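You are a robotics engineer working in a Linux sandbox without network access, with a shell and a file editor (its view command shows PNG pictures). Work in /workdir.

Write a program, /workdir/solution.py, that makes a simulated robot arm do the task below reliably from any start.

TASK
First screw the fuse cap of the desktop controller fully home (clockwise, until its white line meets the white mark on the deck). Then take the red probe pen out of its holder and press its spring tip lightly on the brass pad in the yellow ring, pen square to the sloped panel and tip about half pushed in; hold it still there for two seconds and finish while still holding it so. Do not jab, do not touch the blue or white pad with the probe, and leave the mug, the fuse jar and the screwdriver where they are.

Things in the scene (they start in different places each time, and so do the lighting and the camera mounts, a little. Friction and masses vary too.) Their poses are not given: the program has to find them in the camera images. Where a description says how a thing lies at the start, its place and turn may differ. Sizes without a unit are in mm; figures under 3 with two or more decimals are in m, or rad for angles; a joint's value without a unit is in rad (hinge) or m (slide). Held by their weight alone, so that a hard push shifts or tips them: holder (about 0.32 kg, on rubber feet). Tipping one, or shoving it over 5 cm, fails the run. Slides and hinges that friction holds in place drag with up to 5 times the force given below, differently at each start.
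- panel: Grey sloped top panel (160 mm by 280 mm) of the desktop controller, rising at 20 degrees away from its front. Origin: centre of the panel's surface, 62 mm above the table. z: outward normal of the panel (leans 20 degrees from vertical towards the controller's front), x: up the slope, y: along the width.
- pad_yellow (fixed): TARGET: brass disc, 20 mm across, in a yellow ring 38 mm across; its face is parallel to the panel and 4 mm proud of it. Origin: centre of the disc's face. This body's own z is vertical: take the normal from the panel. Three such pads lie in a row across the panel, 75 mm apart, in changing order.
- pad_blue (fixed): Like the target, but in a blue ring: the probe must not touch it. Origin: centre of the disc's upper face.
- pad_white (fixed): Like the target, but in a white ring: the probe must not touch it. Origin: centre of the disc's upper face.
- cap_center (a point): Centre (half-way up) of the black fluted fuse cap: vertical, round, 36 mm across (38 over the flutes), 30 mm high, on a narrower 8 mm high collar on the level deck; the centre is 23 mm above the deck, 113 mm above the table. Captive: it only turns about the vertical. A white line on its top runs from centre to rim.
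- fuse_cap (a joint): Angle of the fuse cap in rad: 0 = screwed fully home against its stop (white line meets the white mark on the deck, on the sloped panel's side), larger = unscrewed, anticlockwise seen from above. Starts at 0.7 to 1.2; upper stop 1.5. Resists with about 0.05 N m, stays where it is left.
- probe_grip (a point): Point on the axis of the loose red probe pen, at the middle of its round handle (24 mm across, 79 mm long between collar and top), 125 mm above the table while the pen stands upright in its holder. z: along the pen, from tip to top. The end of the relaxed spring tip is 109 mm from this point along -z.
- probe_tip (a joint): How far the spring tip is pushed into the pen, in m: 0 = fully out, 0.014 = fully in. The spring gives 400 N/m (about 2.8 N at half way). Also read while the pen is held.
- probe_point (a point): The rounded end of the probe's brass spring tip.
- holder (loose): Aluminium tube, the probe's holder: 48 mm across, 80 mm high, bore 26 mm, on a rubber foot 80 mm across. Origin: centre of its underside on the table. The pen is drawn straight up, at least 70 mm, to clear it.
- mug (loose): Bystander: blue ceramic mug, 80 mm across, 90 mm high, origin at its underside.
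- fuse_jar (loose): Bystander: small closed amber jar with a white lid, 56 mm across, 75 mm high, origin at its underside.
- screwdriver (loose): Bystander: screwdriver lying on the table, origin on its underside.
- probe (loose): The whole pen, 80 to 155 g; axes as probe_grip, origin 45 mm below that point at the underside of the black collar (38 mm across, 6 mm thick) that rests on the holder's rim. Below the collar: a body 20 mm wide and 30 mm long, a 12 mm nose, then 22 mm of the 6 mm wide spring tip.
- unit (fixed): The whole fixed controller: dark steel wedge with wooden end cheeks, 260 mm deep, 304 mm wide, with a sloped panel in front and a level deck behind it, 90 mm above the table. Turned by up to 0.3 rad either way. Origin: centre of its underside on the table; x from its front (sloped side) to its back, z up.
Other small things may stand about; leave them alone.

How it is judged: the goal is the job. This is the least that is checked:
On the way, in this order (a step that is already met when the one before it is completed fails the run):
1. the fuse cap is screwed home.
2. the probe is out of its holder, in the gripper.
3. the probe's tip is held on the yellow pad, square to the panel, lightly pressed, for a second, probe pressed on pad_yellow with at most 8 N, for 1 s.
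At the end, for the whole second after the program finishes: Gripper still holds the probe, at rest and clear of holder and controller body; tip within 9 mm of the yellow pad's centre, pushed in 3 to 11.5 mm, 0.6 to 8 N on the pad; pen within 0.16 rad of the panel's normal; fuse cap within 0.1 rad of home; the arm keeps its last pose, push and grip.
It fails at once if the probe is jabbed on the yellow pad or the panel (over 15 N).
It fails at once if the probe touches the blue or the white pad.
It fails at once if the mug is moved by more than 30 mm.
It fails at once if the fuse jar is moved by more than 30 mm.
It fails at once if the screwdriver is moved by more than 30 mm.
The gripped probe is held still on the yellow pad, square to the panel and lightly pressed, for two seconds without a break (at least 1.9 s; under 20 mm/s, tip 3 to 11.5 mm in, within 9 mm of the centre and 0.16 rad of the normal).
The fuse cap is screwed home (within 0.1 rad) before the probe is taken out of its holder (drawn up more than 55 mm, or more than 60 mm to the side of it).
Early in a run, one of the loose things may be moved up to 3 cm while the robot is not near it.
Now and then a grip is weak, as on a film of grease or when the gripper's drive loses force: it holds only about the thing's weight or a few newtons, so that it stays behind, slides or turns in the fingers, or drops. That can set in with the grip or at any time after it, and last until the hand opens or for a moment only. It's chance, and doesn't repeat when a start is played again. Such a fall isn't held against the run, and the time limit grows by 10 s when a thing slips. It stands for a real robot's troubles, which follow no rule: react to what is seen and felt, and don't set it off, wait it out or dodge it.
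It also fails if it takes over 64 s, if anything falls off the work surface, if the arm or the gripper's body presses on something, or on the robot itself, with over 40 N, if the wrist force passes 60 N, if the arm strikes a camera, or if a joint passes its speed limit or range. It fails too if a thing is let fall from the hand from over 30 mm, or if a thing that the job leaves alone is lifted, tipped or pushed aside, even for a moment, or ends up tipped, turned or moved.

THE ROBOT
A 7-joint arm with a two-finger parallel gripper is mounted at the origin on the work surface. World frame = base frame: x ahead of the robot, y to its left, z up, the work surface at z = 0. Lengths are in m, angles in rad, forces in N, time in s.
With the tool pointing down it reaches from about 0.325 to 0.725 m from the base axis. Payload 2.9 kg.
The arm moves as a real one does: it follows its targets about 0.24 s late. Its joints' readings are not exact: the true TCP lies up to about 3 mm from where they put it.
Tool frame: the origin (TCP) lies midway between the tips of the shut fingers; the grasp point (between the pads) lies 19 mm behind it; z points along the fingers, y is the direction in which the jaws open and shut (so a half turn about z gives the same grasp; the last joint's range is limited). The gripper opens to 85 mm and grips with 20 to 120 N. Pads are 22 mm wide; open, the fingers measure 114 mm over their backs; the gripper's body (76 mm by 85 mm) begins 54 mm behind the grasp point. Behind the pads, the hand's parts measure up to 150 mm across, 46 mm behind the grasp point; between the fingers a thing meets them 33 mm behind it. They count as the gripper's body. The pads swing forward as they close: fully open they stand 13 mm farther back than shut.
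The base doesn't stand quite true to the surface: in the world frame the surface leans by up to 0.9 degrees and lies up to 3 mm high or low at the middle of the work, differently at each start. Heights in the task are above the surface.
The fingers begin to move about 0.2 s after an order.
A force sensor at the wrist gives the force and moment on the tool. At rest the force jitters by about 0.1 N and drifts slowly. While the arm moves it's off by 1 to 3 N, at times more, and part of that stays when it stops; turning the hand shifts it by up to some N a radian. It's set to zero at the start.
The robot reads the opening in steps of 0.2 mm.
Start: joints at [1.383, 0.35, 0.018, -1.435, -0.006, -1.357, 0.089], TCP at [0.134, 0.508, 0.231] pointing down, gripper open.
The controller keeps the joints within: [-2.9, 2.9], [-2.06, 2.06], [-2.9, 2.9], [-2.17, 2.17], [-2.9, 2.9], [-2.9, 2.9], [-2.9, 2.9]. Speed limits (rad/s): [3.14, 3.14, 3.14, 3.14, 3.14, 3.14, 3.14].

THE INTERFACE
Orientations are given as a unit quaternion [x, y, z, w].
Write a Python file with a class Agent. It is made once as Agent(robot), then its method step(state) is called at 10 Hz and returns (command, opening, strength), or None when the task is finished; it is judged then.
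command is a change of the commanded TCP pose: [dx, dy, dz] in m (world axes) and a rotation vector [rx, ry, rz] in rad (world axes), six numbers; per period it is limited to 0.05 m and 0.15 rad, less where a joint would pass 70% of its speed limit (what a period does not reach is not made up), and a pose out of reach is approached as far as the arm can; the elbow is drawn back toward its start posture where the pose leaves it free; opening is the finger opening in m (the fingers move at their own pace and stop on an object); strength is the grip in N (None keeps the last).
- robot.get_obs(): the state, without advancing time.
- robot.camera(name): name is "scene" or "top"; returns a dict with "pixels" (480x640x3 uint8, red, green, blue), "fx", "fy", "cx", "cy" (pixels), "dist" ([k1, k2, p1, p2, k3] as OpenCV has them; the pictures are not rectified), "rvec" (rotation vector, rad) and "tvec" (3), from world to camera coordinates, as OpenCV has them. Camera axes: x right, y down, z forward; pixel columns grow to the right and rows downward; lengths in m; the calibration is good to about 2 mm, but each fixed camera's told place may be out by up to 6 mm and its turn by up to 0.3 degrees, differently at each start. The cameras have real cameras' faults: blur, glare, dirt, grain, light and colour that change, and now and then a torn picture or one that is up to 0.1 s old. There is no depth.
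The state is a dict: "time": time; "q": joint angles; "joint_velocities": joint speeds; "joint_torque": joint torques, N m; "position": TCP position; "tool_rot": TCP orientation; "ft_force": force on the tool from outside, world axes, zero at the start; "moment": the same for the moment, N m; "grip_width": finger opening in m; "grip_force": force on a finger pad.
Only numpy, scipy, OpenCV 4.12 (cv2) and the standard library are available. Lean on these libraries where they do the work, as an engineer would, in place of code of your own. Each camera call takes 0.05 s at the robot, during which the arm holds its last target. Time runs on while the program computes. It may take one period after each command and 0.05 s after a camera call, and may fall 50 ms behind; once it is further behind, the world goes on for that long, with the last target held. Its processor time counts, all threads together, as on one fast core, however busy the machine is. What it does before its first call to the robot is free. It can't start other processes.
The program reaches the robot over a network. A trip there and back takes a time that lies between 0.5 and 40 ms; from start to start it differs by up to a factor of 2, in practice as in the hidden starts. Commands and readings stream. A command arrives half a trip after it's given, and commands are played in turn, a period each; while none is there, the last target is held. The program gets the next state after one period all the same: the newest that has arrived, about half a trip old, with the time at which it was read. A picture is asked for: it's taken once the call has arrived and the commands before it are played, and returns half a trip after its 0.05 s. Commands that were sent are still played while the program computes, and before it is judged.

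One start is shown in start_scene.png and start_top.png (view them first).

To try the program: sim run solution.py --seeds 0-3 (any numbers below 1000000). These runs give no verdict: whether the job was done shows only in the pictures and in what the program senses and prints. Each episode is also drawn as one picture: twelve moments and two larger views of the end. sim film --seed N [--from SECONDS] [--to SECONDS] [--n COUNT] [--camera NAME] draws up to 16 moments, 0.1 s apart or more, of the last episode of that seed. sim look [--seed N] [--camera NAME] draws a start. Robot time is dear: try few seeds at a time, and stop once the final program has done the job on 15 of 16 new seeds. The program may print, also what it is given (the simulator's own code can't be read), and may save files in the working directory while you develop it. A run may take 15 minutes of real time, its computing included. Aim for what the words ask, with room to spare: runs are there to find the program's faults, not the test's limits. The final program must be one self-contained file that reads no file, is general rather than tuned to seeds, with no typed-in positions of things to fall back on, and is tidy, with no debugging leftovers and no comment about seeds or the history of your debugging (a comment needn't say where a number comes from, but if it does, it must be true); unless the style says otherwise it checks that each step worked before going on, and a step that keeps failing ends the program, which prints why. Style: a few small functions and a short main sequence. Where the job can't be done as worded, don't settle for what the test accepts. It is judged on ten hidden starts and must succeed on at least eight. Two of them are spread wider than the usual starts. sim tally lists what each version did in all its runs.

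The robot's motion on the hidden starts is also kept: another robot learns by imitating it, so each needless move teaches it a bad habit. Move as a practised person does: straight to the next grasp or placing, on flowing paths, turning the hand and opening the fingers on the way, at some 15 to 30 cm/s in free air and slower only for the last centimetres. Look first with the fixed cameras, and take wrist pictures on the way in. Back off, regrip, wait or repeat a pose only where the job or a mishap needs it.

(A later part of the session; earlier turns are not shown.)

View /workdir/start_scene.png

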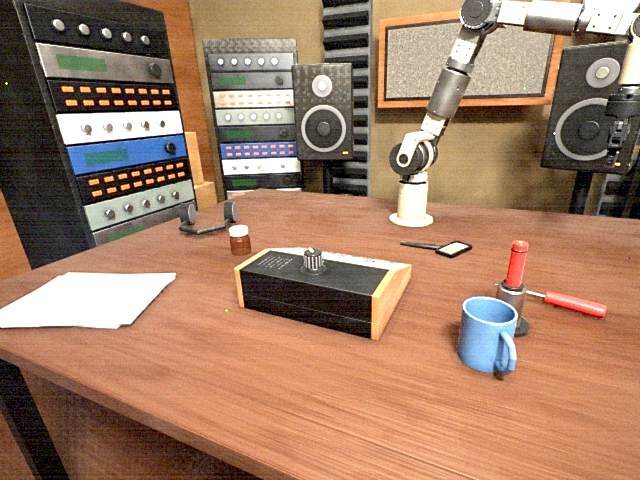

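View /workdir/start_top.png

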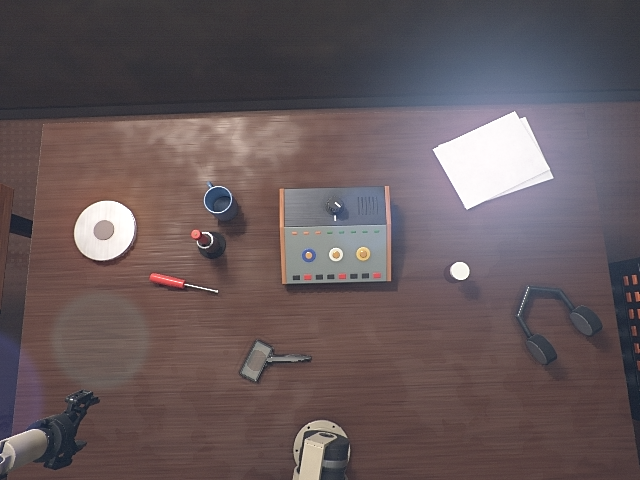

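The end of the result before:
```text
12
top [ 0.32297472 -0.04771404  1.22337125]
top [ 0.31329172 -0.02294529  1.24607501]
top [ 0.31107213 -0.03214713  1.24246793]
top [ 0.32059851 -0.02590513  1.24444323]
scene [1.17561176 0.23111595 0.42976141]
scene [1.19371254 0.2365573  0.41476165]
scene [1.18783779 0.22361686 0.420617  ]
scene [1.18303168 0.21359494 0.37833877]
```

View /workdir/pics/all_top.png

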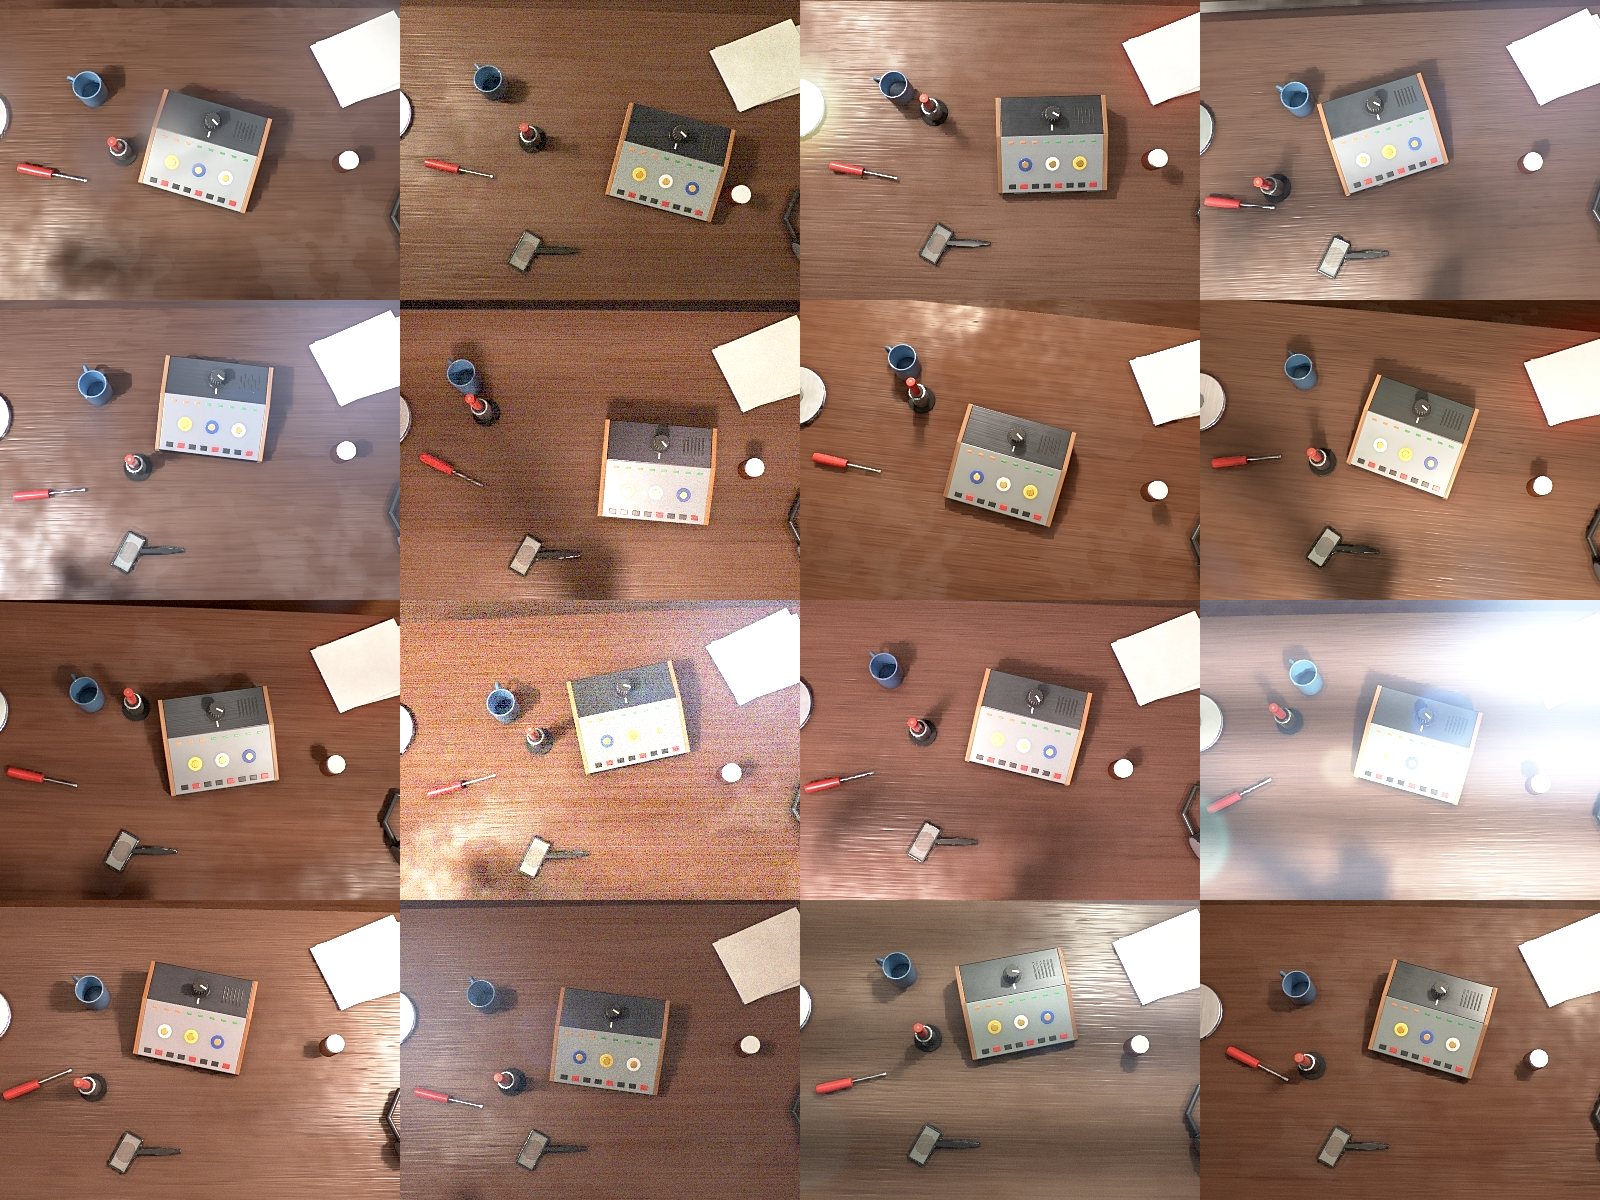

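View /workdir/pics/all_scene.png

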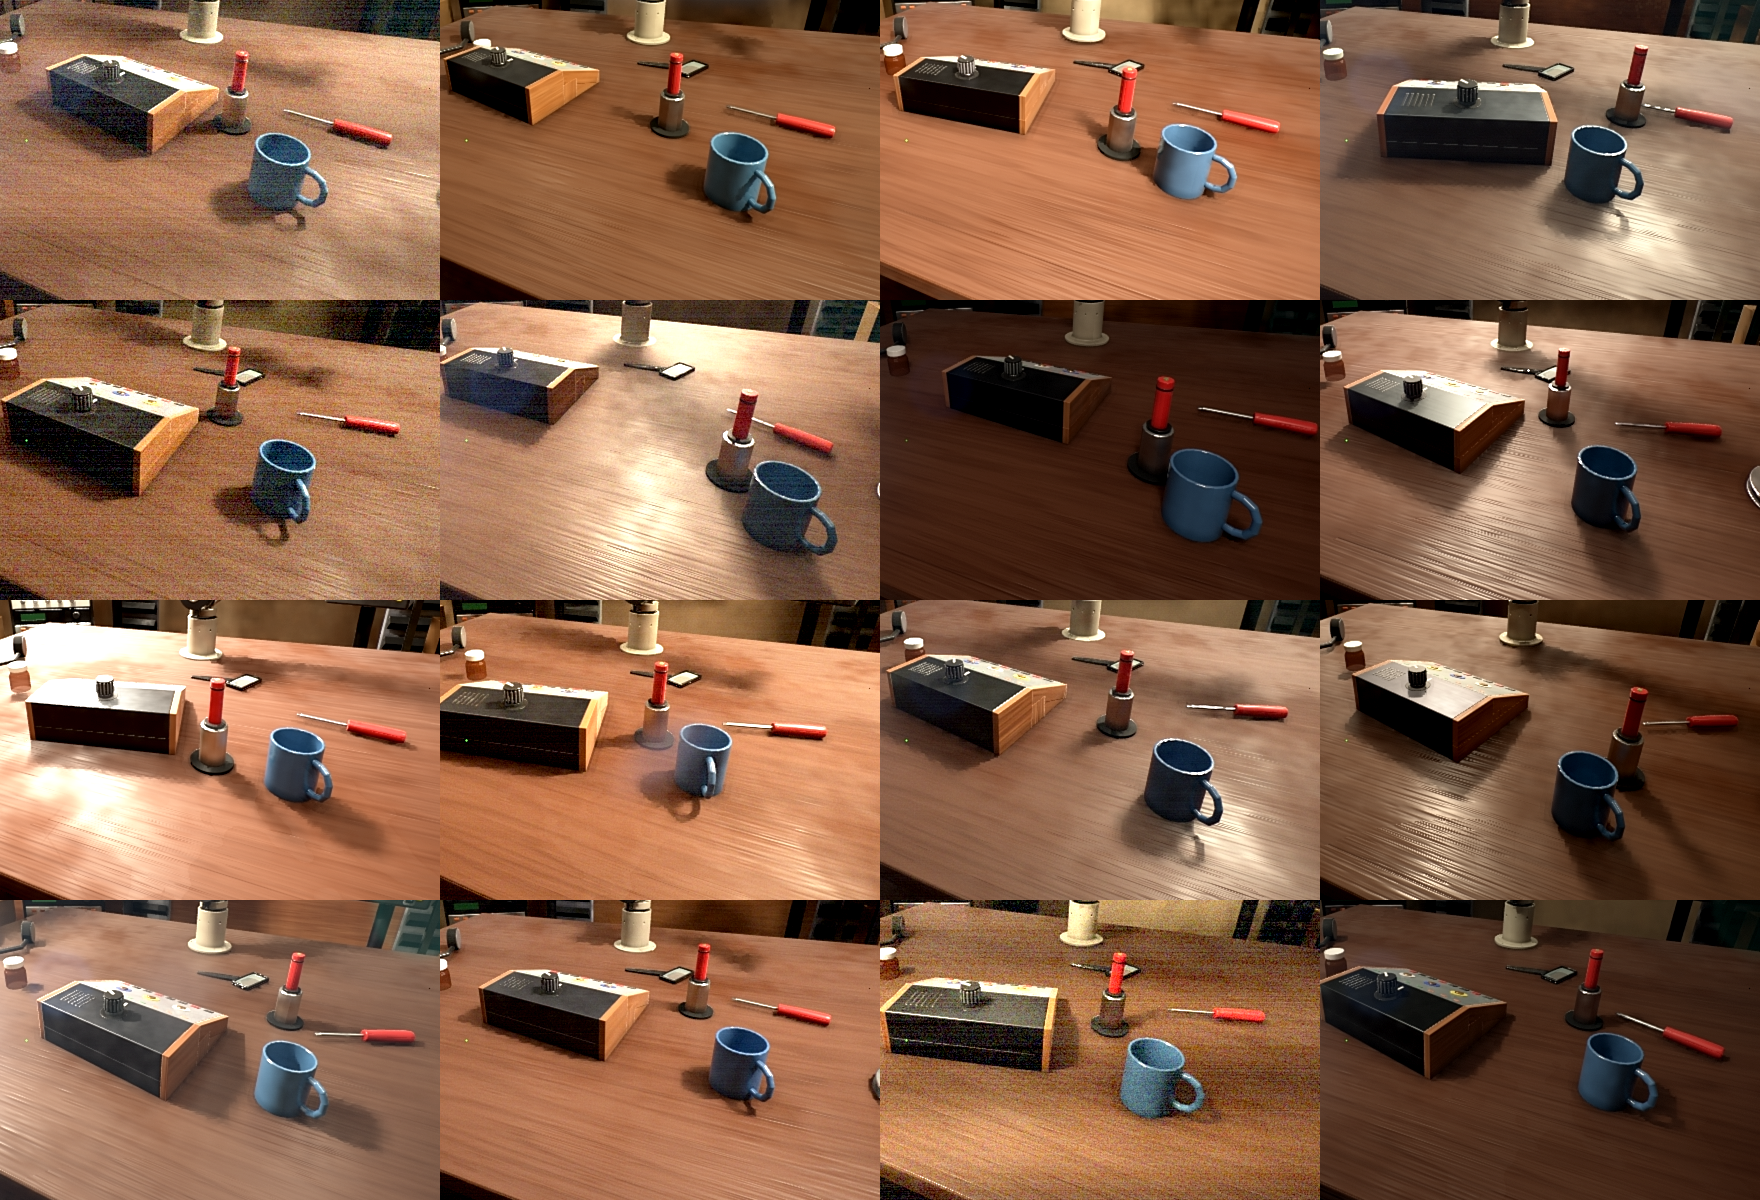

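```bash
cd /workdir; cat > v2.py <<'E'
import pickle,glob,cv2,numpy as np
D=[pickle.load(open(f,'rb')) for f in sorted(glob.glob('data/*.pkl'))]
C={2:(372,245),5:(378,272),9:(348,218),11:(338,245),14:(336,203),6:(330,265)}
o=[]
for i,(u,v) in C.items():
    im=np.mean([c['pixels'] for c in D[i]['top']],0).astype(np.uint8)[v-72:v+72,u-75:u+75,::-1]
    o.append(cv2.resize(im,None,fx=4.4,fy=4.4,interpolation=cv2.INTER_CUBIC))
cv2.imwrite('pics/z.png',np.vstack([np.hstack(o[:3]),np.hstack(o[3:])]))
for d in D:
    print([ [round(float(np.abs(d[k][j]['pixels'].astype(int)-d[k][0]['pixels']).mean()),1) for j in (1,2,3)] for k in('top','scene')])
E
python3 v2.py
```

View /workdir/pics/z.png

```text
[[1.1, 1.1, 1.1], [23.0, 15.7, 20.7]]
[[12.3, 16.9, 13.2], [3.0, 1.7, 2.7]]
[[15.6, 8.9, 11.3], [3.0, 2.3, 3.6]]
[[1.4, 4.1, 1.4], [3.5, 2.7, 4.1]]
[[1.0, 3.0, 1.0], [14.0, 13.8, 13.9]]
[[14.6, 15.5, 14.0], [6.7, 6.7, 6.7]]
[[1.3, 4.4, 13.5], [0.9, 0.9, 0.8]]
[[4.8, 14.0, 2.1], [5.6, 4.3, 2.1]]
[[6.7, 5.4, 3.4], [0.6, 0.6, 0.6]]
[[31.0, 27.8, 24.0], [3.3, 3.3, 3.3]]
[[4.0, 5.2, 3.9], [2.3, 2.2, 2.2]]
[[24.1, 19.5, 8.5], [0.6, 0.6, 0.6]]
[[4.0, 7.3, 4.0], [1.4, 1.2, 1.6]]
[[10.8, 11.6, 10.8], [2.4, 2.4, 2.4]]
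[[14.7, 11.1, 10.6], [22.2, 19.5, 15.2]]
[[12.2, 12.3, 12.2], [1.9, 1.5, 2.3]]
```

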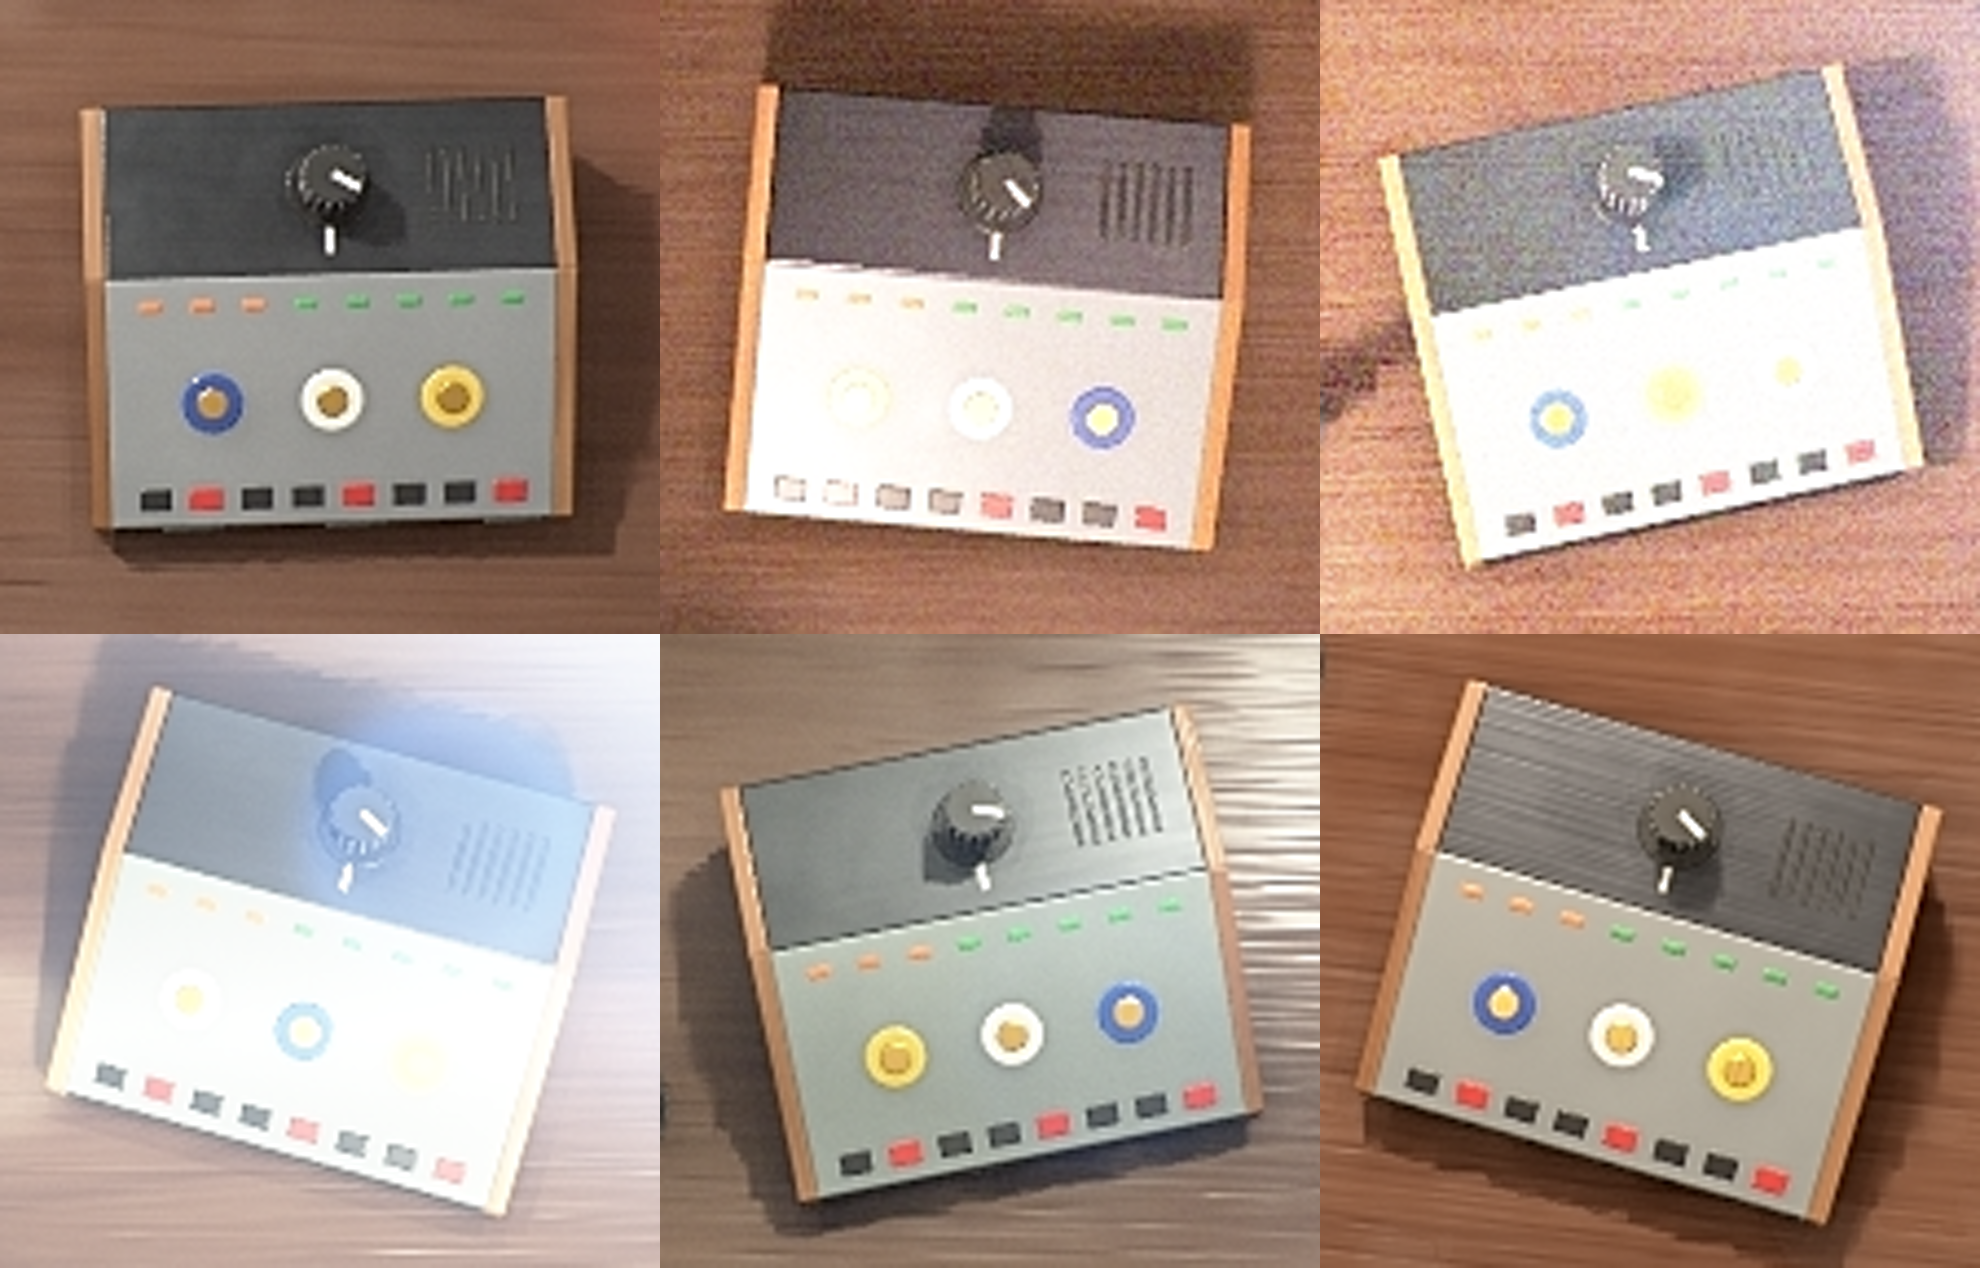

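```bash
cd /workdir; cat > vis.py <<'E'
import cv2, numpy as np
from scipy.optimize import minimize
from scipy.spatial.transform import Rotation as Rot
cv2.setNumThreads(1)
SLOPE=np.radians(20)
class View:
    def __init__(s,shots):
        c=shots[0]
        s.img=np.median([x['pixels'] for x in shots],0).astype(np.float32)
        s.R=Rot.from_rotvec(c['rvec']).as_matrix();s.t=np.array(c['tvec']);s.c=c
        s.eye=-s.R.T@s.t
    def project(s,P):
        q=P@s.R.T+s.t;x=q[...,0]/q[...,2];y=q[...,1]/q[...,2]
        k1,k2,p1,p2,k3=s.c['dist'];r=x*x+y*y;g=1+r*(k1+r*(k2+r*k3))
        return np.stack([s.c['fx']*(x*g+2*p1*x*y+p2*(r+2*x*x))+s.c['cx'],s.c['fy']*(y*g+p1*(r+2*y*y)+2*p2*x*y)+s.c['cy']],-1)
    def sample(s,P):
        return cv2.remap(s.img,s.project(P).astype(np.float32),None,cv2.INTER_LINEAR,borderMode=cv2.BORDER_REPLICATE)
def grid(x0,x1,y0,y1,d): return np.meshgrid(np.arange(x0,x1+d/2,d),np.arange(y0,y1+d/2,d),indexing='ij')
def height(x): return np.clip(.062+(x+.055)*np.tan(SLOPE),.034,.09)
def place(pose,P): return P@Rot.from_euler('z',pose[2]).as_matrix().T+[pose[0],pose[1],0]
def paint(x,y):
    im=np.zeros(x.shape+(3,),np.float32)+(130,90,70)
    ins=abs(x)<.13
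    im[ins&(abs(y)<.152)]=(200,140,85)
    im[ins&(abs(y)<.14)]=(65,65,65)
    im[ins&(abs(y)<.14)&(x<.02)]=(170,170,170)
    for k in range(8):
        im[(abs(x+.114)<.007)&(abs(y-(k-3.5)*.033)<.010)]=(220,70,70) if k%3==0 else (50,50,50)
    return im.astype(np.float32)
def bandpass(im,s):
    d=cv2.GaussianBlur(im,(0,0),s)-cv2.GaussianBlur(im,(0,0),4*s)
    return d/np.sqrt(cv2.GaussianBlur((d*d).mean(2),(0,0),8*s)+16)[...,None]
def find_unit(v):
    X,Y=grid(.15,.9,-.5,.5,.005)
    im=bandpass(v.sample(np.dstack([X,Y,0*X+.07])),1)
    x,y=grid(-.17,.17,-.19,.19,.005);best=[]
    for a in np.arange(-.48,.49,.06):
        c,s=np.cos(a),np.sin(a)
        r=cv2.matchTemplate(im,bandpass(paint(c*x+s*y,c*y-s*x),1),cv2.TM_CCORR_NORMED)
        _,m,_,(j,i)=cv2.minMaxLoc(r);best.append((m,X[i,j]+.17,Y[i,j]+.19,a))
    m,*pose=max(best);pose=np.array(pose)
    d=.002
    x,y=grid(-.15,.15,-.17,.17,d);P=np.dstack([x,y,height(x)]);T=bandpass(paint(x,y),1.3)
    w=((abs(x)<.124)&(abs(y)<.146))[...,None];T=T*w;T/=np.linalg.norm(T)
    def cost(p):
        I=bandpass(v.sample(place(p,P)),1.3)*w
        return -(I*T).sum()/np.linalg.norm(I)
    r=minimize(cost,pose,method='Nelder-Mead',options=dict(initial_simplex=pose+np.vstack([[0,0,0],np.diag([.004,.004,.03])]),xatol=3e-4,fatol=1e-3))
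    return r.x,m,-r.fun,r.nfev
if __name__=='__main__':
    import pickle,glob,time
    D=[pickle.load(open(f,'rb')) for f in sorted(glob.glob('data/*.pkl'))]
    o=[]
    for d in D:
        t=time.time();v=View(d['top'][:3]);r=find_unit(v);print(r,time.time()-t)
        x,y=grid(-.15,.15,-.17,.17,.00025)
        o.append(v.sample(place(r[0],np.dstack([x,y,height(x)]))))
    m=np.mean(o,0).astype(np.uint8)[::-1,::-1,::-1].copy()
    for k in range(0,1400,40): m[k:k+1,::6]=(0,0,255); m[::6,k:k+1]=(0,0,255)
    cv2.imwrite('pics/z.png',m)
E
python3 vis.py
```

View /workdir/pics/z.png

```text
(array([ 0.52191817, -0.04074801, -0.29196455]), 0.6088260412216187, np.float64(0.704688310623169), 47) 0.7149477005004883
(array([ 0.49552588, -0.22345761, -0.24409116]), 0.723283052444458, np.float64(0.7481478452682495), 54) 0.7316184043884277
(array([ 0.52092008, -0.14497933,  0.05047009]), 0.6755224466323853, np.float64(0.7385653257369995), 57) 0.7271697521209717
(array([0.57016987, 0.033743  , 0.27008569]), 0.5712941288948059, np.float64(0.6674995422363281), 54) 0.669823408126831
(array([ 0.63184415, -0.06590216, -0.13203107]), 0.595431387424469, np.float64(0.6964668035507202), 55) 0.6679103374481201
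(array([ 0.46797045, -0.18679107, -0.07644544]), 0.5828233957290649, np.float64(0.659166157245636), 63) 0.6579544544219971
(array([ 0.47917857, -0.03605456, -0.16046016]), 0.5607376098632812, np.float64(0.6596234440803528), 52) 0.5166890621185303
(array([ 0.56639492, -0.04138532, -0.25418345]), 0.6273391842842102, np.float64(0.683880627155304), 71) 0.6192429065704346
(array([ 0.54943492, -0.08783232,  0.17372798]), 0.5742657780647278, np.float64(0.6404902935028076), 55) 0.5557737350463867
(array([ 0.62378037, -0.1041181 ,  0.16879232]), 0.6464518904685974, np.float64(0.7070791125297546), 50) 0.4439241886138916
(array([ 0.56875738, -0.10950391, -0.21351855]), 0.6139523983001709, np.float64(0.6829986572265625), 47) 0.6453671455383301
(array([ 0.53213765, -0.0540234 , -0.2774349 ]), 0.5249170660972595, np.float64(0.6451452374458313), 54) 0.552532434463501
(array([ 0.61174951, -0.00947028, -0.19230635]), 0.6795748472213745, np.float64(0.7300814986228943), 65) 0.592869758605957
(array([ 0.54268474, -0.03989958, -0.14160787]), 0.7197006344795227, np.float64(0.7280376553535461), 66) 0.6183168888092041
(array([ 0.63234685, -0.06843881,  0.21024961]), 0.3945048153400421, np.float64(0.5114743709564209), 54) 0.5443413257598877
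(array([ 0.59623729, -0.09165823, -0.2835383 ]), 0.42419371008872986, np.float64(0.49093881249427795), 53) 0.5087311267852783
```

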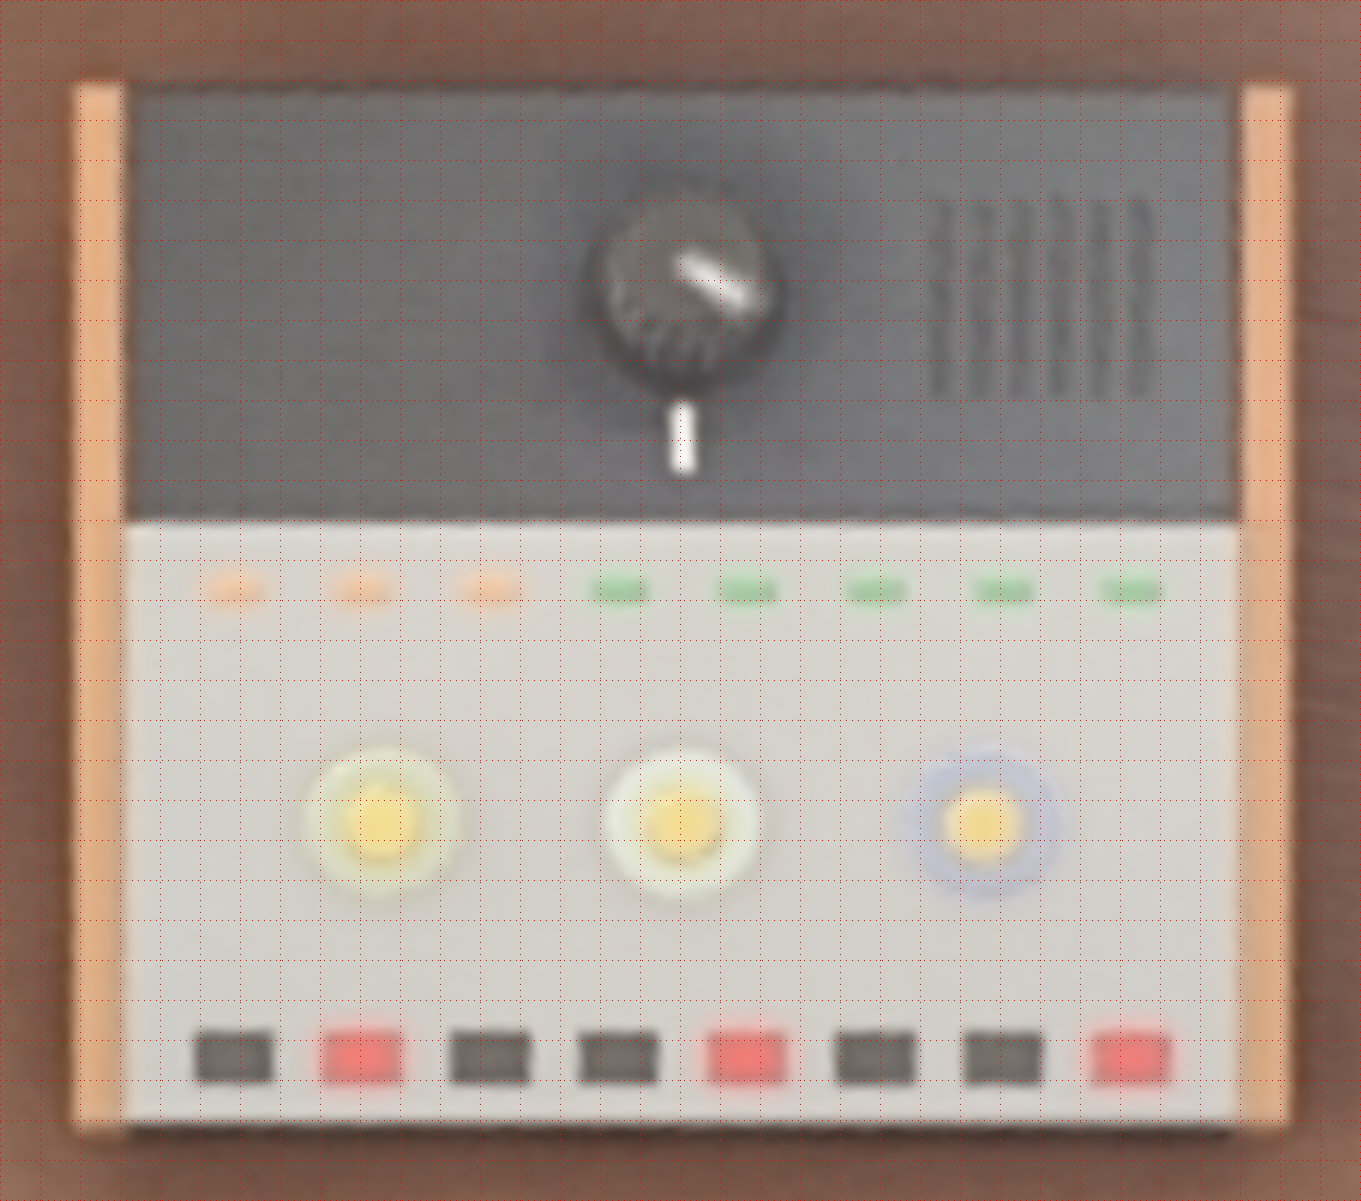

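```bash
cd /workdir; cat > v3.py <<'E'
from vis import *
import pickle,glob,time
D=[pickle.load(open(f,'rb')) for f in sorted(glob.glob('data/*.pkl'))]
def redness(im): return (im[...,0]-im[...,1:].max(-1))/(im.sum(-1)/3+25)
rows=[];caps=[]
for d in D:
    T,S=View(d['top'][:3]),View(d['scene'][:3])
    X,Y=grid(.25,.85,-.55,.55,.004);sc=[]
    for v in (T,S):
        r=redness(v.img);v2=View(d['top' if v is T else 'scene'][:1]);v2.img=cv2.GaussianBlur(r,(0,0),1.5)-cv2.GaussianBlur(r,(0,0),12)
        sc.append(np.sort([v2.sample(np.dstack([X,Y,0*X+z])) for z in(.1,.115,.13,.145,.16)],0)[:3].mean(0).clip(0))
    s=sc[0]*sc[1];k=np.unravel_index(s.argmax(),s.shape);p=np.array([X[k],Y[k],.1]);print(p,sc[0][k],sc[1][k])
    o=[]
    for v,h in((T,25),(S,50)):
        u,w=v.project(p).astype(int);o.append(cv2.resize(v.img[w-h:w+h,u-h:u+h,::-1].astype(np.uint8),(240,240),interpolation=cv2.INTER_CUBIC))
    rows.append(np.hstack(o))
    pose=find_unit(T)[0];x,y=grid(.045,.105,-.03,.03,.00025);caps.append(T.sample(place(pose,np.dstack([x,y,0*x+.128])))[::-1,::-1,::-1][:240,:240].astype(np.uint8))
for c in caps: cv2.circle(c,(120,120),72,(0,0,255));cv2.circle(c,(120,120),1,(0,0,255))
cv2.imwrite('pics/z.png',np.vstack([np.hstack(rows[i*4:i*4+4]) for i in range(4)]+[np.hstack(caps[:8]),np.hstack(caps[8:])]))
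E
python3 v3.py
```

View /workdir/pics/z.png

```text
[0.526 0.19  0.1  ] 0.33385333 0.49630854
[0.562 0.166 0.1  ] 0.36476246 0.8066079
[0.614 0.194 0.1  ] 0.35032448 0.541754
[0.434 0.338 0.1  ] 0.46509668 0.31618258
[0.482 0.15  0.1  ] 0.22699176 0.7646076
[0.646 0.302 0.1  ] 0.5084646 0.5491174
[0.646 0.238 0.1  ] 0.64480954 0.5613205
[0.474 0.206 0.1  ] 0.39367366 0.75624466
[0.642 0.15  0.1  ] 0.47096047 0.46598974
[0.57  0.154 0.1  ] 0.1610864 0.57580686
[0.558 0.194 0.1  ] 0.25208357 0.6867578
[0.61  0.318 0.1  ] 0.3154877 0.4071362
[0.414 0.274 0.1  ] 0.38614044 0.3341447
[0.434 0.238 0.1  ] 0.22857599 0.81767327
[0.534 0.186 0.1  ] 0.41834274 0.53522164
[0.466 0.246 0.1  ] 0.30101693 0.55000234
```

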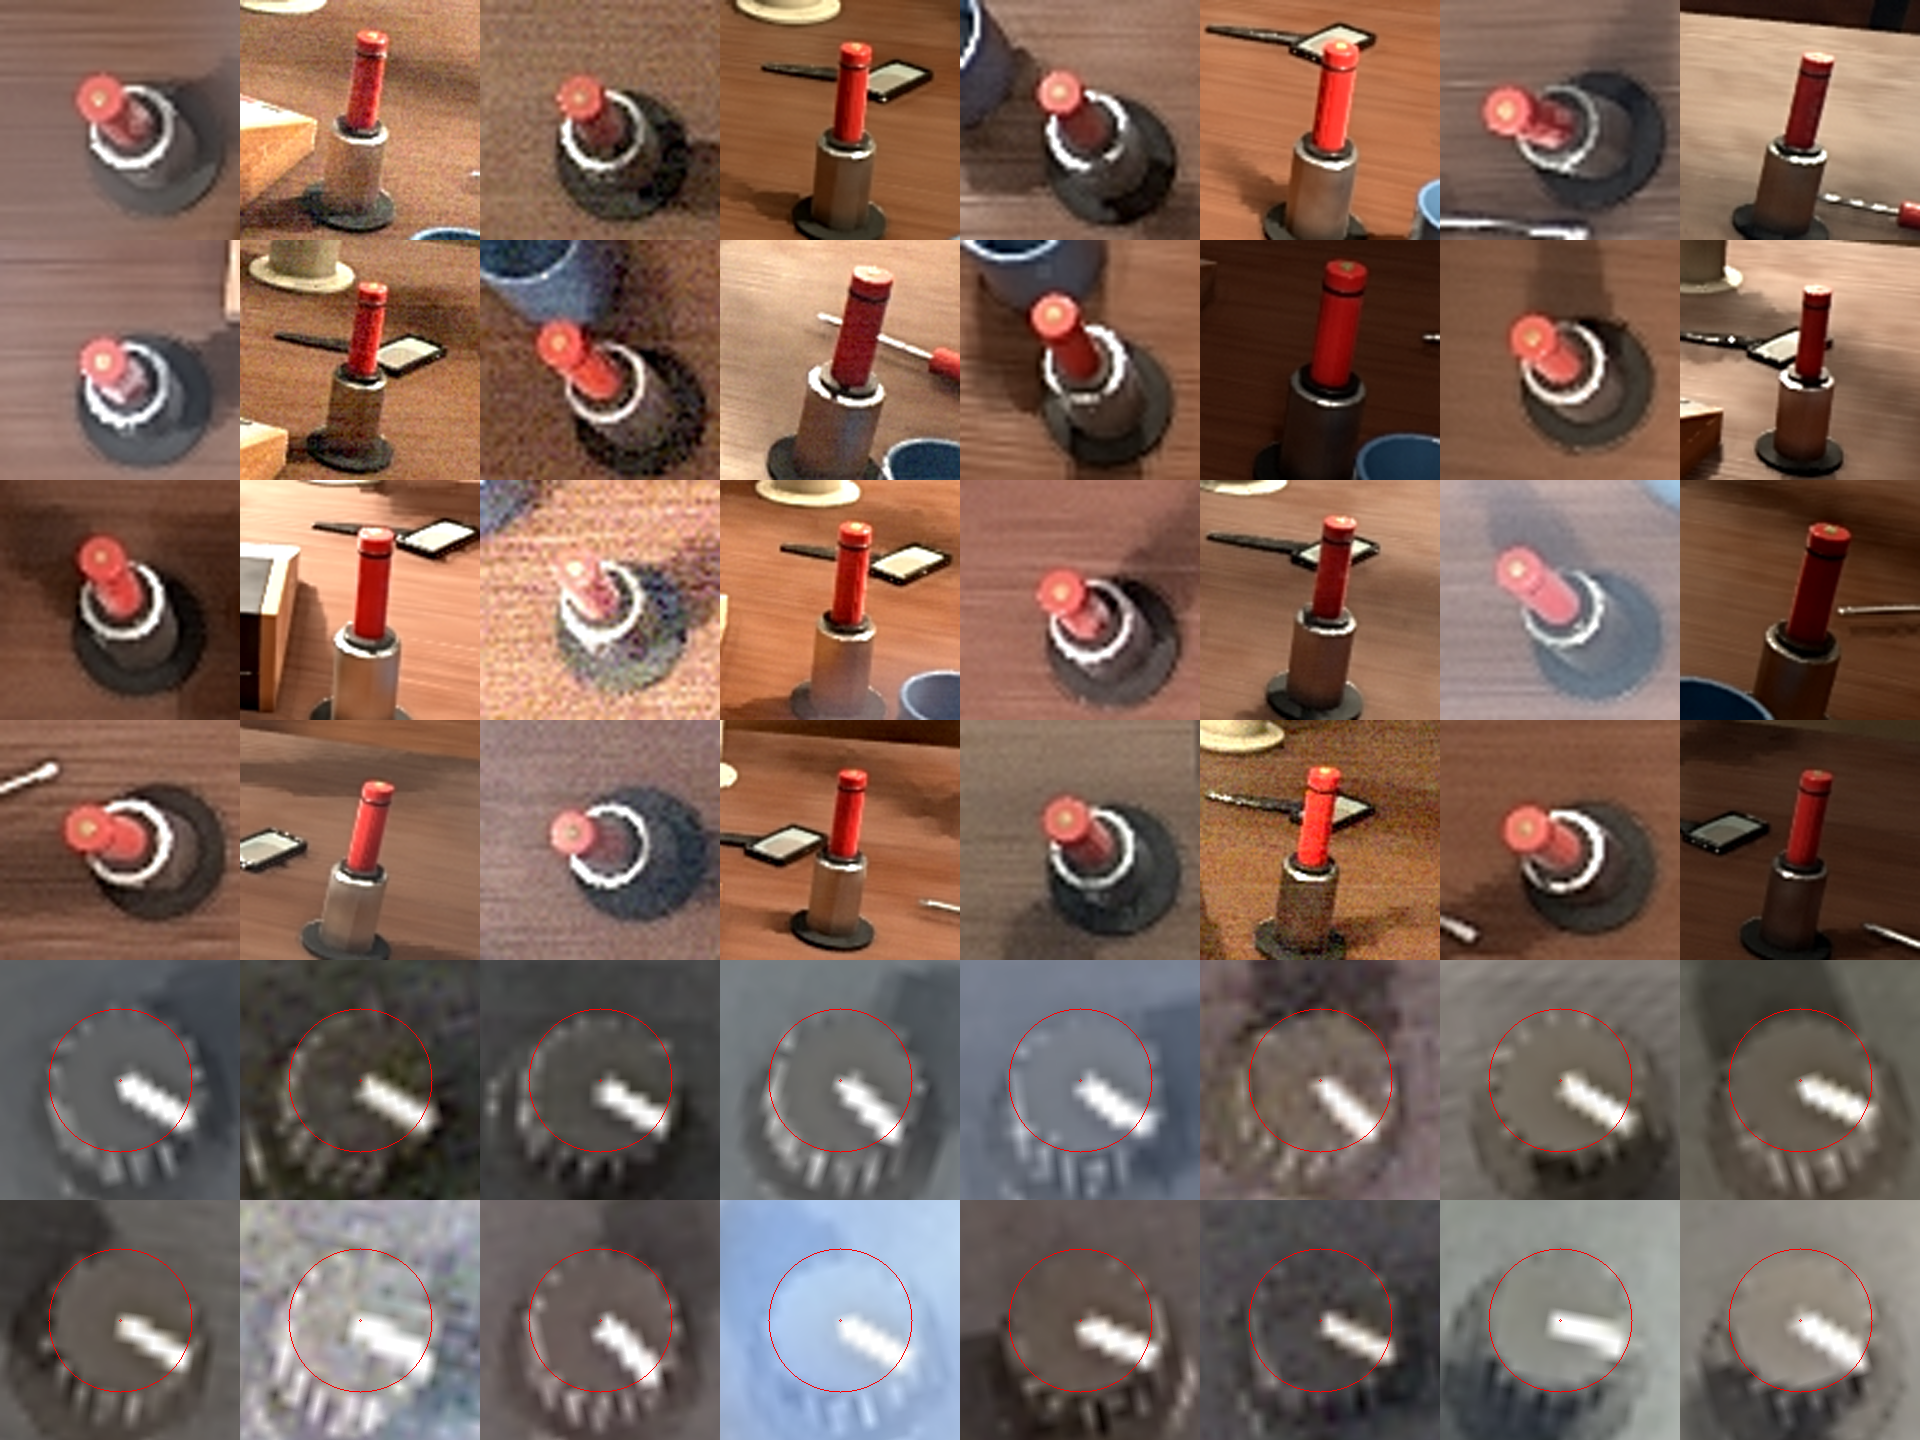

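```bash
cd /workdir; cat > percept.py <<'E'
import cv2
import numpy as np
from scipy.optimize import minimize
from scipy.spatial.transform import Rotation as Rot

cv2.setNumThreads(1)

DT = 0.1
UP = np.array([0.0, 0.0, 1.0])

# Controller, in its own frame.
SLOPE = np.radians(20)
NORMAL = np.array([-np.sin(SLOPE), 0.0, np.cos(SLOPE)])
PANEL = np.array([-0.055, 0.0, 0.062])
PADS = np.array([PANEL + 0.004 * NORMAL + [0, y, 0] for y in (-0.075, 0.0, 0.075)])
CAP_TOP = np.array([0.075, 0.0, 0.128])

# Heights on the pen as it stands in its holder.
PEN_TIP, PEN_COLLAR, PEN_HANDLE, PEN_TOP = 0.016, 0.080, 0.086, 0.165


class Failure(Exception):
    """A step of the job could not be done."""


# ---------------------------------------------------------------- seeing

class View:
    """The median of a few pictures of one camera, sampled at world points."""

    def __init__(self, robot, name, count):
        shots = [robot.camera(name) for _ in range(count)]
        frames = [s["pixels"] for s in shots]
        self.cam = shots[0]
        self.frames = frames
        self.rot = Rot.from_rotvec(self.cam["rvec"]).as_matrix()
        self.eye = -self.rot.T @ self.cam["tvec"]
        if count == 3:
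            a, b, c = frames
            frames = [np.maximum(np.minimum(a, b), np.minimum(np.maximum(a, b), c))]
        self.image = frames[0].astype(np.float32)

    def sample(self, points):
        c = self.cam
        q = (points - self.eye) @ self.rot.T
        x, y = q[..., 0] / q[..., 2], q[..., 1] / q[..., 2]
        k1, k2, p1, p2, k3 = c["dist"]
        r = x * x + y * y
        gain = 1 + r * (k1 + r * (k2 + r * k3))
        u = c["fx"] * (x * gain + 2 * p1 * x * y + p2 * (r + 2 * x * x)) + c["cx"]
        v = c["fy"] * (y * gain + 2 * p2 * x * y + p1 * (r + 2 * y * y)) + c["cy"]
        return cv2.remap(self.image, u.astype(np.float32), v.astype(np.float32),
                         cv2.INTER_LINEAR, borderMode=cv2.BORDER_REPLICATE)


def grid(x0, x1, y0, y1, step):
    return np.meshgrid(np.arange(x0, x1 + step / 2, step), np.arange(y0, y1 + step / 2, step), indexing="ij")


def level(x, y, z):
    return np.dstack([x, y, z + 0 * x])


def place(pose, points):
    """Controller coordinates to world; pose is (x, y, yaw)."""
    return points @ Rot.from_euler("z", pose[2]).as_matrix().T + [pose[0], pose[1], 0.0]


def blur(image, sigma):
    return cv2.GaussianBlur(image, (0, 0), sigma)


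def contrast(image, sigma):
    """Band-passed picture with glare and exposure evened out."""
    band = blur(image, sigma) - blur(image, 4 * sigma)
    return band / np.sqrt(blur((band * band).mean(2), 6 * sigma) + 16)[..., None]


def redness(image):
    return (image[..., 0] - np.maximum(image[..., 1], image[..., 2])) / (image.mean(-1) + 25)


def match(image, template):
    """Score and (row, column) of the best place for the template."""
    _, score, _, (col, row) = cv2.minMaxLoc(cv2.matchTemplate(image, template, cv2.TM_CCOEFF_NORMED))
    return score, (row, col)


def paint_unit(x, y, step):
    """The controller's colours from above, at its own coordinates x, y."""
    image = np.full(x.shape + (3,), (130, 90, 70), np.float32)

    def box(x0, y0, half_x, half_y, colour):
        cover = np.clip((half_x - abs(x - x0)) / step + 0.5, 0, 1) * np.clip((half_y - abs(y - y0)) / step + 0.5, 0, 1)
        image[:] += cover[..., None] * (colour - image)

    box(0, 0, 0.130, 0.152, (200, 140, 85))
    box(0, 0, 0.130, 0.140, (65, 65, 65))
    box(-0.055, 0, 0.075, 0.140, (170, 170, 170))
    box(0.041, 0, 0.009, 0.0025, (255, 255, 255))
    for k in range(8):
        box(-0.1145, (k - 3.5) * 0.032, 0.0065, 0.010, (220, 70, 70) if k % 3 == 0 else (50, 50, 50))
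        box(0.0025, (k - 3.5) * 0.032, 0.003, 0.007, (110, 190, 120) if k < 5 else (220, 150, 100))
    return image


def unit_templates():
    x, y = grid(-0.168, 0.168, -0.192, 0.192, 0.006)
    turned = {a: contrast(paint_unit(np.cos(a) * x + np.sin(a) * y, np.cos(a) * y - np.sin(a) * x, 0.006), 1)
              for a in np.arange(-0.56, 0.57, 0.08)}
    x, y = grid(-0.15, 0.15, -0.17, 0.17, 0.0025)
    surface = level(x, y, np.clip(PANEL[2] + (x - PANEL[0]) * np.tan(SLOPE), 0.034, 0.090))
    inside = ((abs(x) < 0.124) & (abs(y) < 0.146))[..., None]
    return turned, surface, inside, contrast(paint_unit(x, y, 0.0025), 1) * inside


TURNED, SURFACE, INSIDE, FACE = unit_templates()


def find_unit(top):
    """Pose of the controller and the quality of the fit."""
    x, y = grid(0.15, 0.93, -0.55, 0.55, 0.006)
    table = contrast(top.sample(level(x, y, 0.07)), 1)
    _, cell, yaw = max(match(table, template) + (a,) for a, template in TURNED.items())
    pose = np.array([x[cell] + 0.168, y[cell] + 0.192, yaw])

    def misfit(p):
        seen = contrast(top.sample(place(p, SURFACE)), 1) * INSIDE
        return -(seen * FACE).sum() / (np.linalg.norm(seen) * np.linalg.norm(FACE))

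    simplex = pose + np.vstack([np.zeros(3), np.diag([0.004, 0.004, 0.03])])
    fit = minimize(misfit, pose, method="Nelder-Mead", options=dict(initial_simplex=simplex, xatol=7e-4, fatol=1e-3))
    return fit.x, -fit.fun


def ring_yellowness(top, pose):
    """How much yellower than the panel around it each pad's ring is."""
    turn = np.linspace(0, 2 * np.pi, 32, endpoint=False)
    circle = np.stack([np.cos(turn) * np.cos(SLOPE), np.sin(turn), np.cos(turn) * np.sin(SLOPE)], -1)

    def yellow(pad, radii):
        rgb = top.sample(place(pose, pad - 0.002 * NORMAL + np.multiply.outer(radii, circle)))
        return np.mean(rgb[..., :2].mean(-1) - rgb[..., 2])

    return np.array([yellow(p, [0.0145, 0.016, 0.0175]) - yellow(p, [0.026, 0.029, 0.032]) for p in PADS])


def cap_angle(top, pose):
    """Angle of the cap's white line from home, and how clearly the line stands out."""
    x, y = grid(-0.024, 0.024, -0.024, 0.024, 0.0005)
    grey = top.sample(place(pose, CAP_TOP + level(x, y, 0.0))).mean(-1)
    x, y = grid(-0.021, 0.021, -0.021, 0.021, 0.0005)
    fits = []
    for a in np.arange(-0.3, 1.6, 0.04):
        along, across = -x * np.cos(a) - y * np.sin(a), x * np.sin(a) - y * np.cos(a)
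        line = blur(((abs(along - 0.0095) < 0.009) & (abs(across) < 0.0024)).astype(np.float32), 2.0)
        fits.append((match(grey, line)[0], a))
    return max(fits)[::-1]


def spot_pen(top, scene):
    """Rough place of the upright red handle: where both cameras see a thin red column."""
    x, y = grid(0.25, 0.80, -0.50, 0.55, 0.005)
    score = 1.0
    for view in (top, scene):
        red = [blur(redness(view.sample(level(x, y, z))), 0.8) for z in (0.105, 0.13, 0.155)]
        score = score * np.clip(np.sort([r - blur(r, 8) for r in red], 0)[:2].mean(0), 0, None)
    cell = np.unravel_index(score.argmax(), score.shape)
    return np.array([x[cell], y[cell], 0.0]), score.max()


def fit_pen(top, near):
    """Place of the pen from its look in the holder from above, and the quality of the fit."""
    x, y = grid(-0.055, 0.055, -0.055, 0.055, 0.001)
    model = np.full(x.shape + (3,), (130, 90, 70), np.float32)
    for z0, z1, radius, colour in ((0, 0.005, 0.040, (50, 50, 50)), (0.005, 0.079, 0.024, (90, 80, 75)),
                                   (0.08, 0.08, 0.0235, (200, 200, 200)), (0.08, PEN_HANDLE, 0.019, (50, 45, 45)),
                                   (PEN_HANDLE, PEN_TOP, 0.012, (190, 50, 50)), (PEN_TOP, PEN_TOP, 0.012, (230, 90, 90))):
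        for z in np.linspace(z0, z1, 1 + int((z1 - z0) / 0.006)):
            scale = (top.eye[2] - PEN_COLLAR) / (top.eye[2] - z)
            dx, dy = (near - top.eye)[:2] * (scale - 1)
            model[np.hypot(x - dx, y - dy) < radius * scale] = colour
    x, y = grid(-0.075, 0.075, -0.075, 0.075, 0.001)
    seen = top.sample(near + level(x, y, PEN_COLLAR))
    score, cell = match(seen - blur(seen, 8), blur(model, 1.5) - blur(model, 8))
    return near + [x[cell] + 0.055, y[cell] + 0.055, 0.0], score
E
cat > t1.py <<'E'
from percept import *
import pickle,glob,time
D=[pickle.load(open(f,'rb')) for f in sorted(glob.glob('data/*.pkl'))]
class Rb:
    def __init__(s,d):s.d={k:list(d[k]) for k in('top','scene')}
    def camera(s,n):return s.d[n].pop(0)
np.set_printoptions(precision=4,suppress=True,linewidth=200)
for d in D:
    r=Rb(d);t=time.time();T=View(r,'top',3);S=View(r,'scene',1)
    pose,q=find_unit(T);t1=time.time();yl=ring_yellowness(T,pose);a=cap_angle(T,pose);t2=time.time();p,s=spot_pen(T,S);t3=time.time();p2,s2=fit_pen(T,p);t4=time.time()
    p3,_=fit_pen(View(r,'top',1),p)
    print(pose,'%.2f'%q,yl.round(),np.round(a,2),p2[:2],'%.2f %.2f'%(s,s2),(p2-p)[:2]*1e3,(p3-p2)[:2]*1e3,np.diff([t,t1,t2,t3,t4]).round(2))
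E
python3 t1.py
```

```text
[ 0.5212 -0.0412 -0.2947] 0.72 [ -1. -52.  53.] [1.06 0.9 ] [0.53  0.191] 0.22 0.80 [5. 1.] [0. 0.] [0.28 0.05 0.05 0.02]
[ 0.4948 -0.2239 -0.2462] 0.78 [-59.   5.  88.] [1.02 0.9 ] [0.563 0.169] 0.35 0.80 [3. 4.] [0. 0.] [0.24 0.05 0.02 0.02]
[ 0.5204 -0.1455  0.0477] 0.79 [ 90.   9. -55.] [1.02 0.89] [0.617 0.196] 0.27 0.74 [2. 1.] [0. 0.] [0.2  0.05 0.02 0.02]
[0.5699 0.033  0.2683] 0.68 [-64.  64.   1.] [0.82 0.83] [0.436 0.349] 0.29 0.64 [1. 9.] [-1. -1.] [0.23 0.05 0.02 0.02]
[ 0.6311 -0.0664 -0.134 ] 0.70 [ 17. -60.  65.] [0.98 0.85] [0.475 0.152] 0.14 0.79 [-10.  -3.] [0. 0.] [0.25 0.05 0.02 0.02]
[ 0.4672 -0.1874 -0.0748] 0.67 [-56. -11.   7.] [0.78 0.84] [0.641 0.306] 0.40 0.82 [1. 1.] [0. 0.] [0.21 0.05 0.02 0.02]
[ 0.4784 -0.0366 -0.1635] 0.70 [ 91.  -0. -72.] [0.94 0.85] [0.651 0.242] 0.46 0.71 [11.  2.] [0. 0.] [0.23 0.06 0.04 0.02]
[ 0.5657 -0.0416 -0.2573] 0.69 [-42.  67. -14.] [1.14 0.89] [0.477 0.212] 0.30 0.85 [2. 2.] [0. 0.] [0.23 0.05 0.02 0.02]
[ 0.5489 -0.0885  0.1715] 0.65 [-54.  -8.  79.] [1.02 0.89] [0.65  0.154] 0.40 0.86 [-5. -6.] [0. 0.] [0.23 0.05 0.02 0.02]
[ 0.6233 -0.1047  0.1666] 0.69 [ -0.  30. -29.] [1.02 0.66] [0.576 0.158] 0.11 0.65 [11.  8.] [0. 0.] [0.21 0.05 0.03 0.02]
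[ 0.5681 -0.11   -0.216 ] 0.69 [-67.  -7.  38.] [0.74 0.85] [0.553 0.195] 0.23 0.80 [3. 0.] [0. 0.] [0.22 0.05 0.02 0.02]
[ 0.5314 -0.0542 -0.2802] 0.63 [  9. -27.  -0.] [1.02 0.72] [0.614 0.325] 0.17 0.79 [-1.  5.] [0. 0.] [0.26 0.05 0.02 0.02]
[ 0.611  -0.0102 -0.1941] 0.76 [-76.  78. -11.] [1.14 0.89] [0.418 0.278] 0.17 0.81 [-2.  3.] [0. 0.] [0.23 0.07 0.03 0.03]
[ 0.5422 -0.0407 -0.1429] 0.77 [ 11.  79. -57.] [1.14 0.91] [0.435 0.242] 0.16 0.79 [5. 2.] [0. 0.] [0.35 0.05 0.02 0.02]
[ 0.6321 -0.0691  0.2111] 0.56 [-63.   5.  83.] [1.18 0.7 ] [0.536 0.185] 0.34 0.82 [1. 0.] [0. 0.] [0.23 0.05 0.03 0.02]
[ 0.5957 -0.0923 -0.2842] 0.55 [ -5. -75.  83.] [0.94 0.73] [0.465 0.252] 0.25 0.77 [0. 7.] [0. 0.] [0.28 0.05 0.02 0.02]
```

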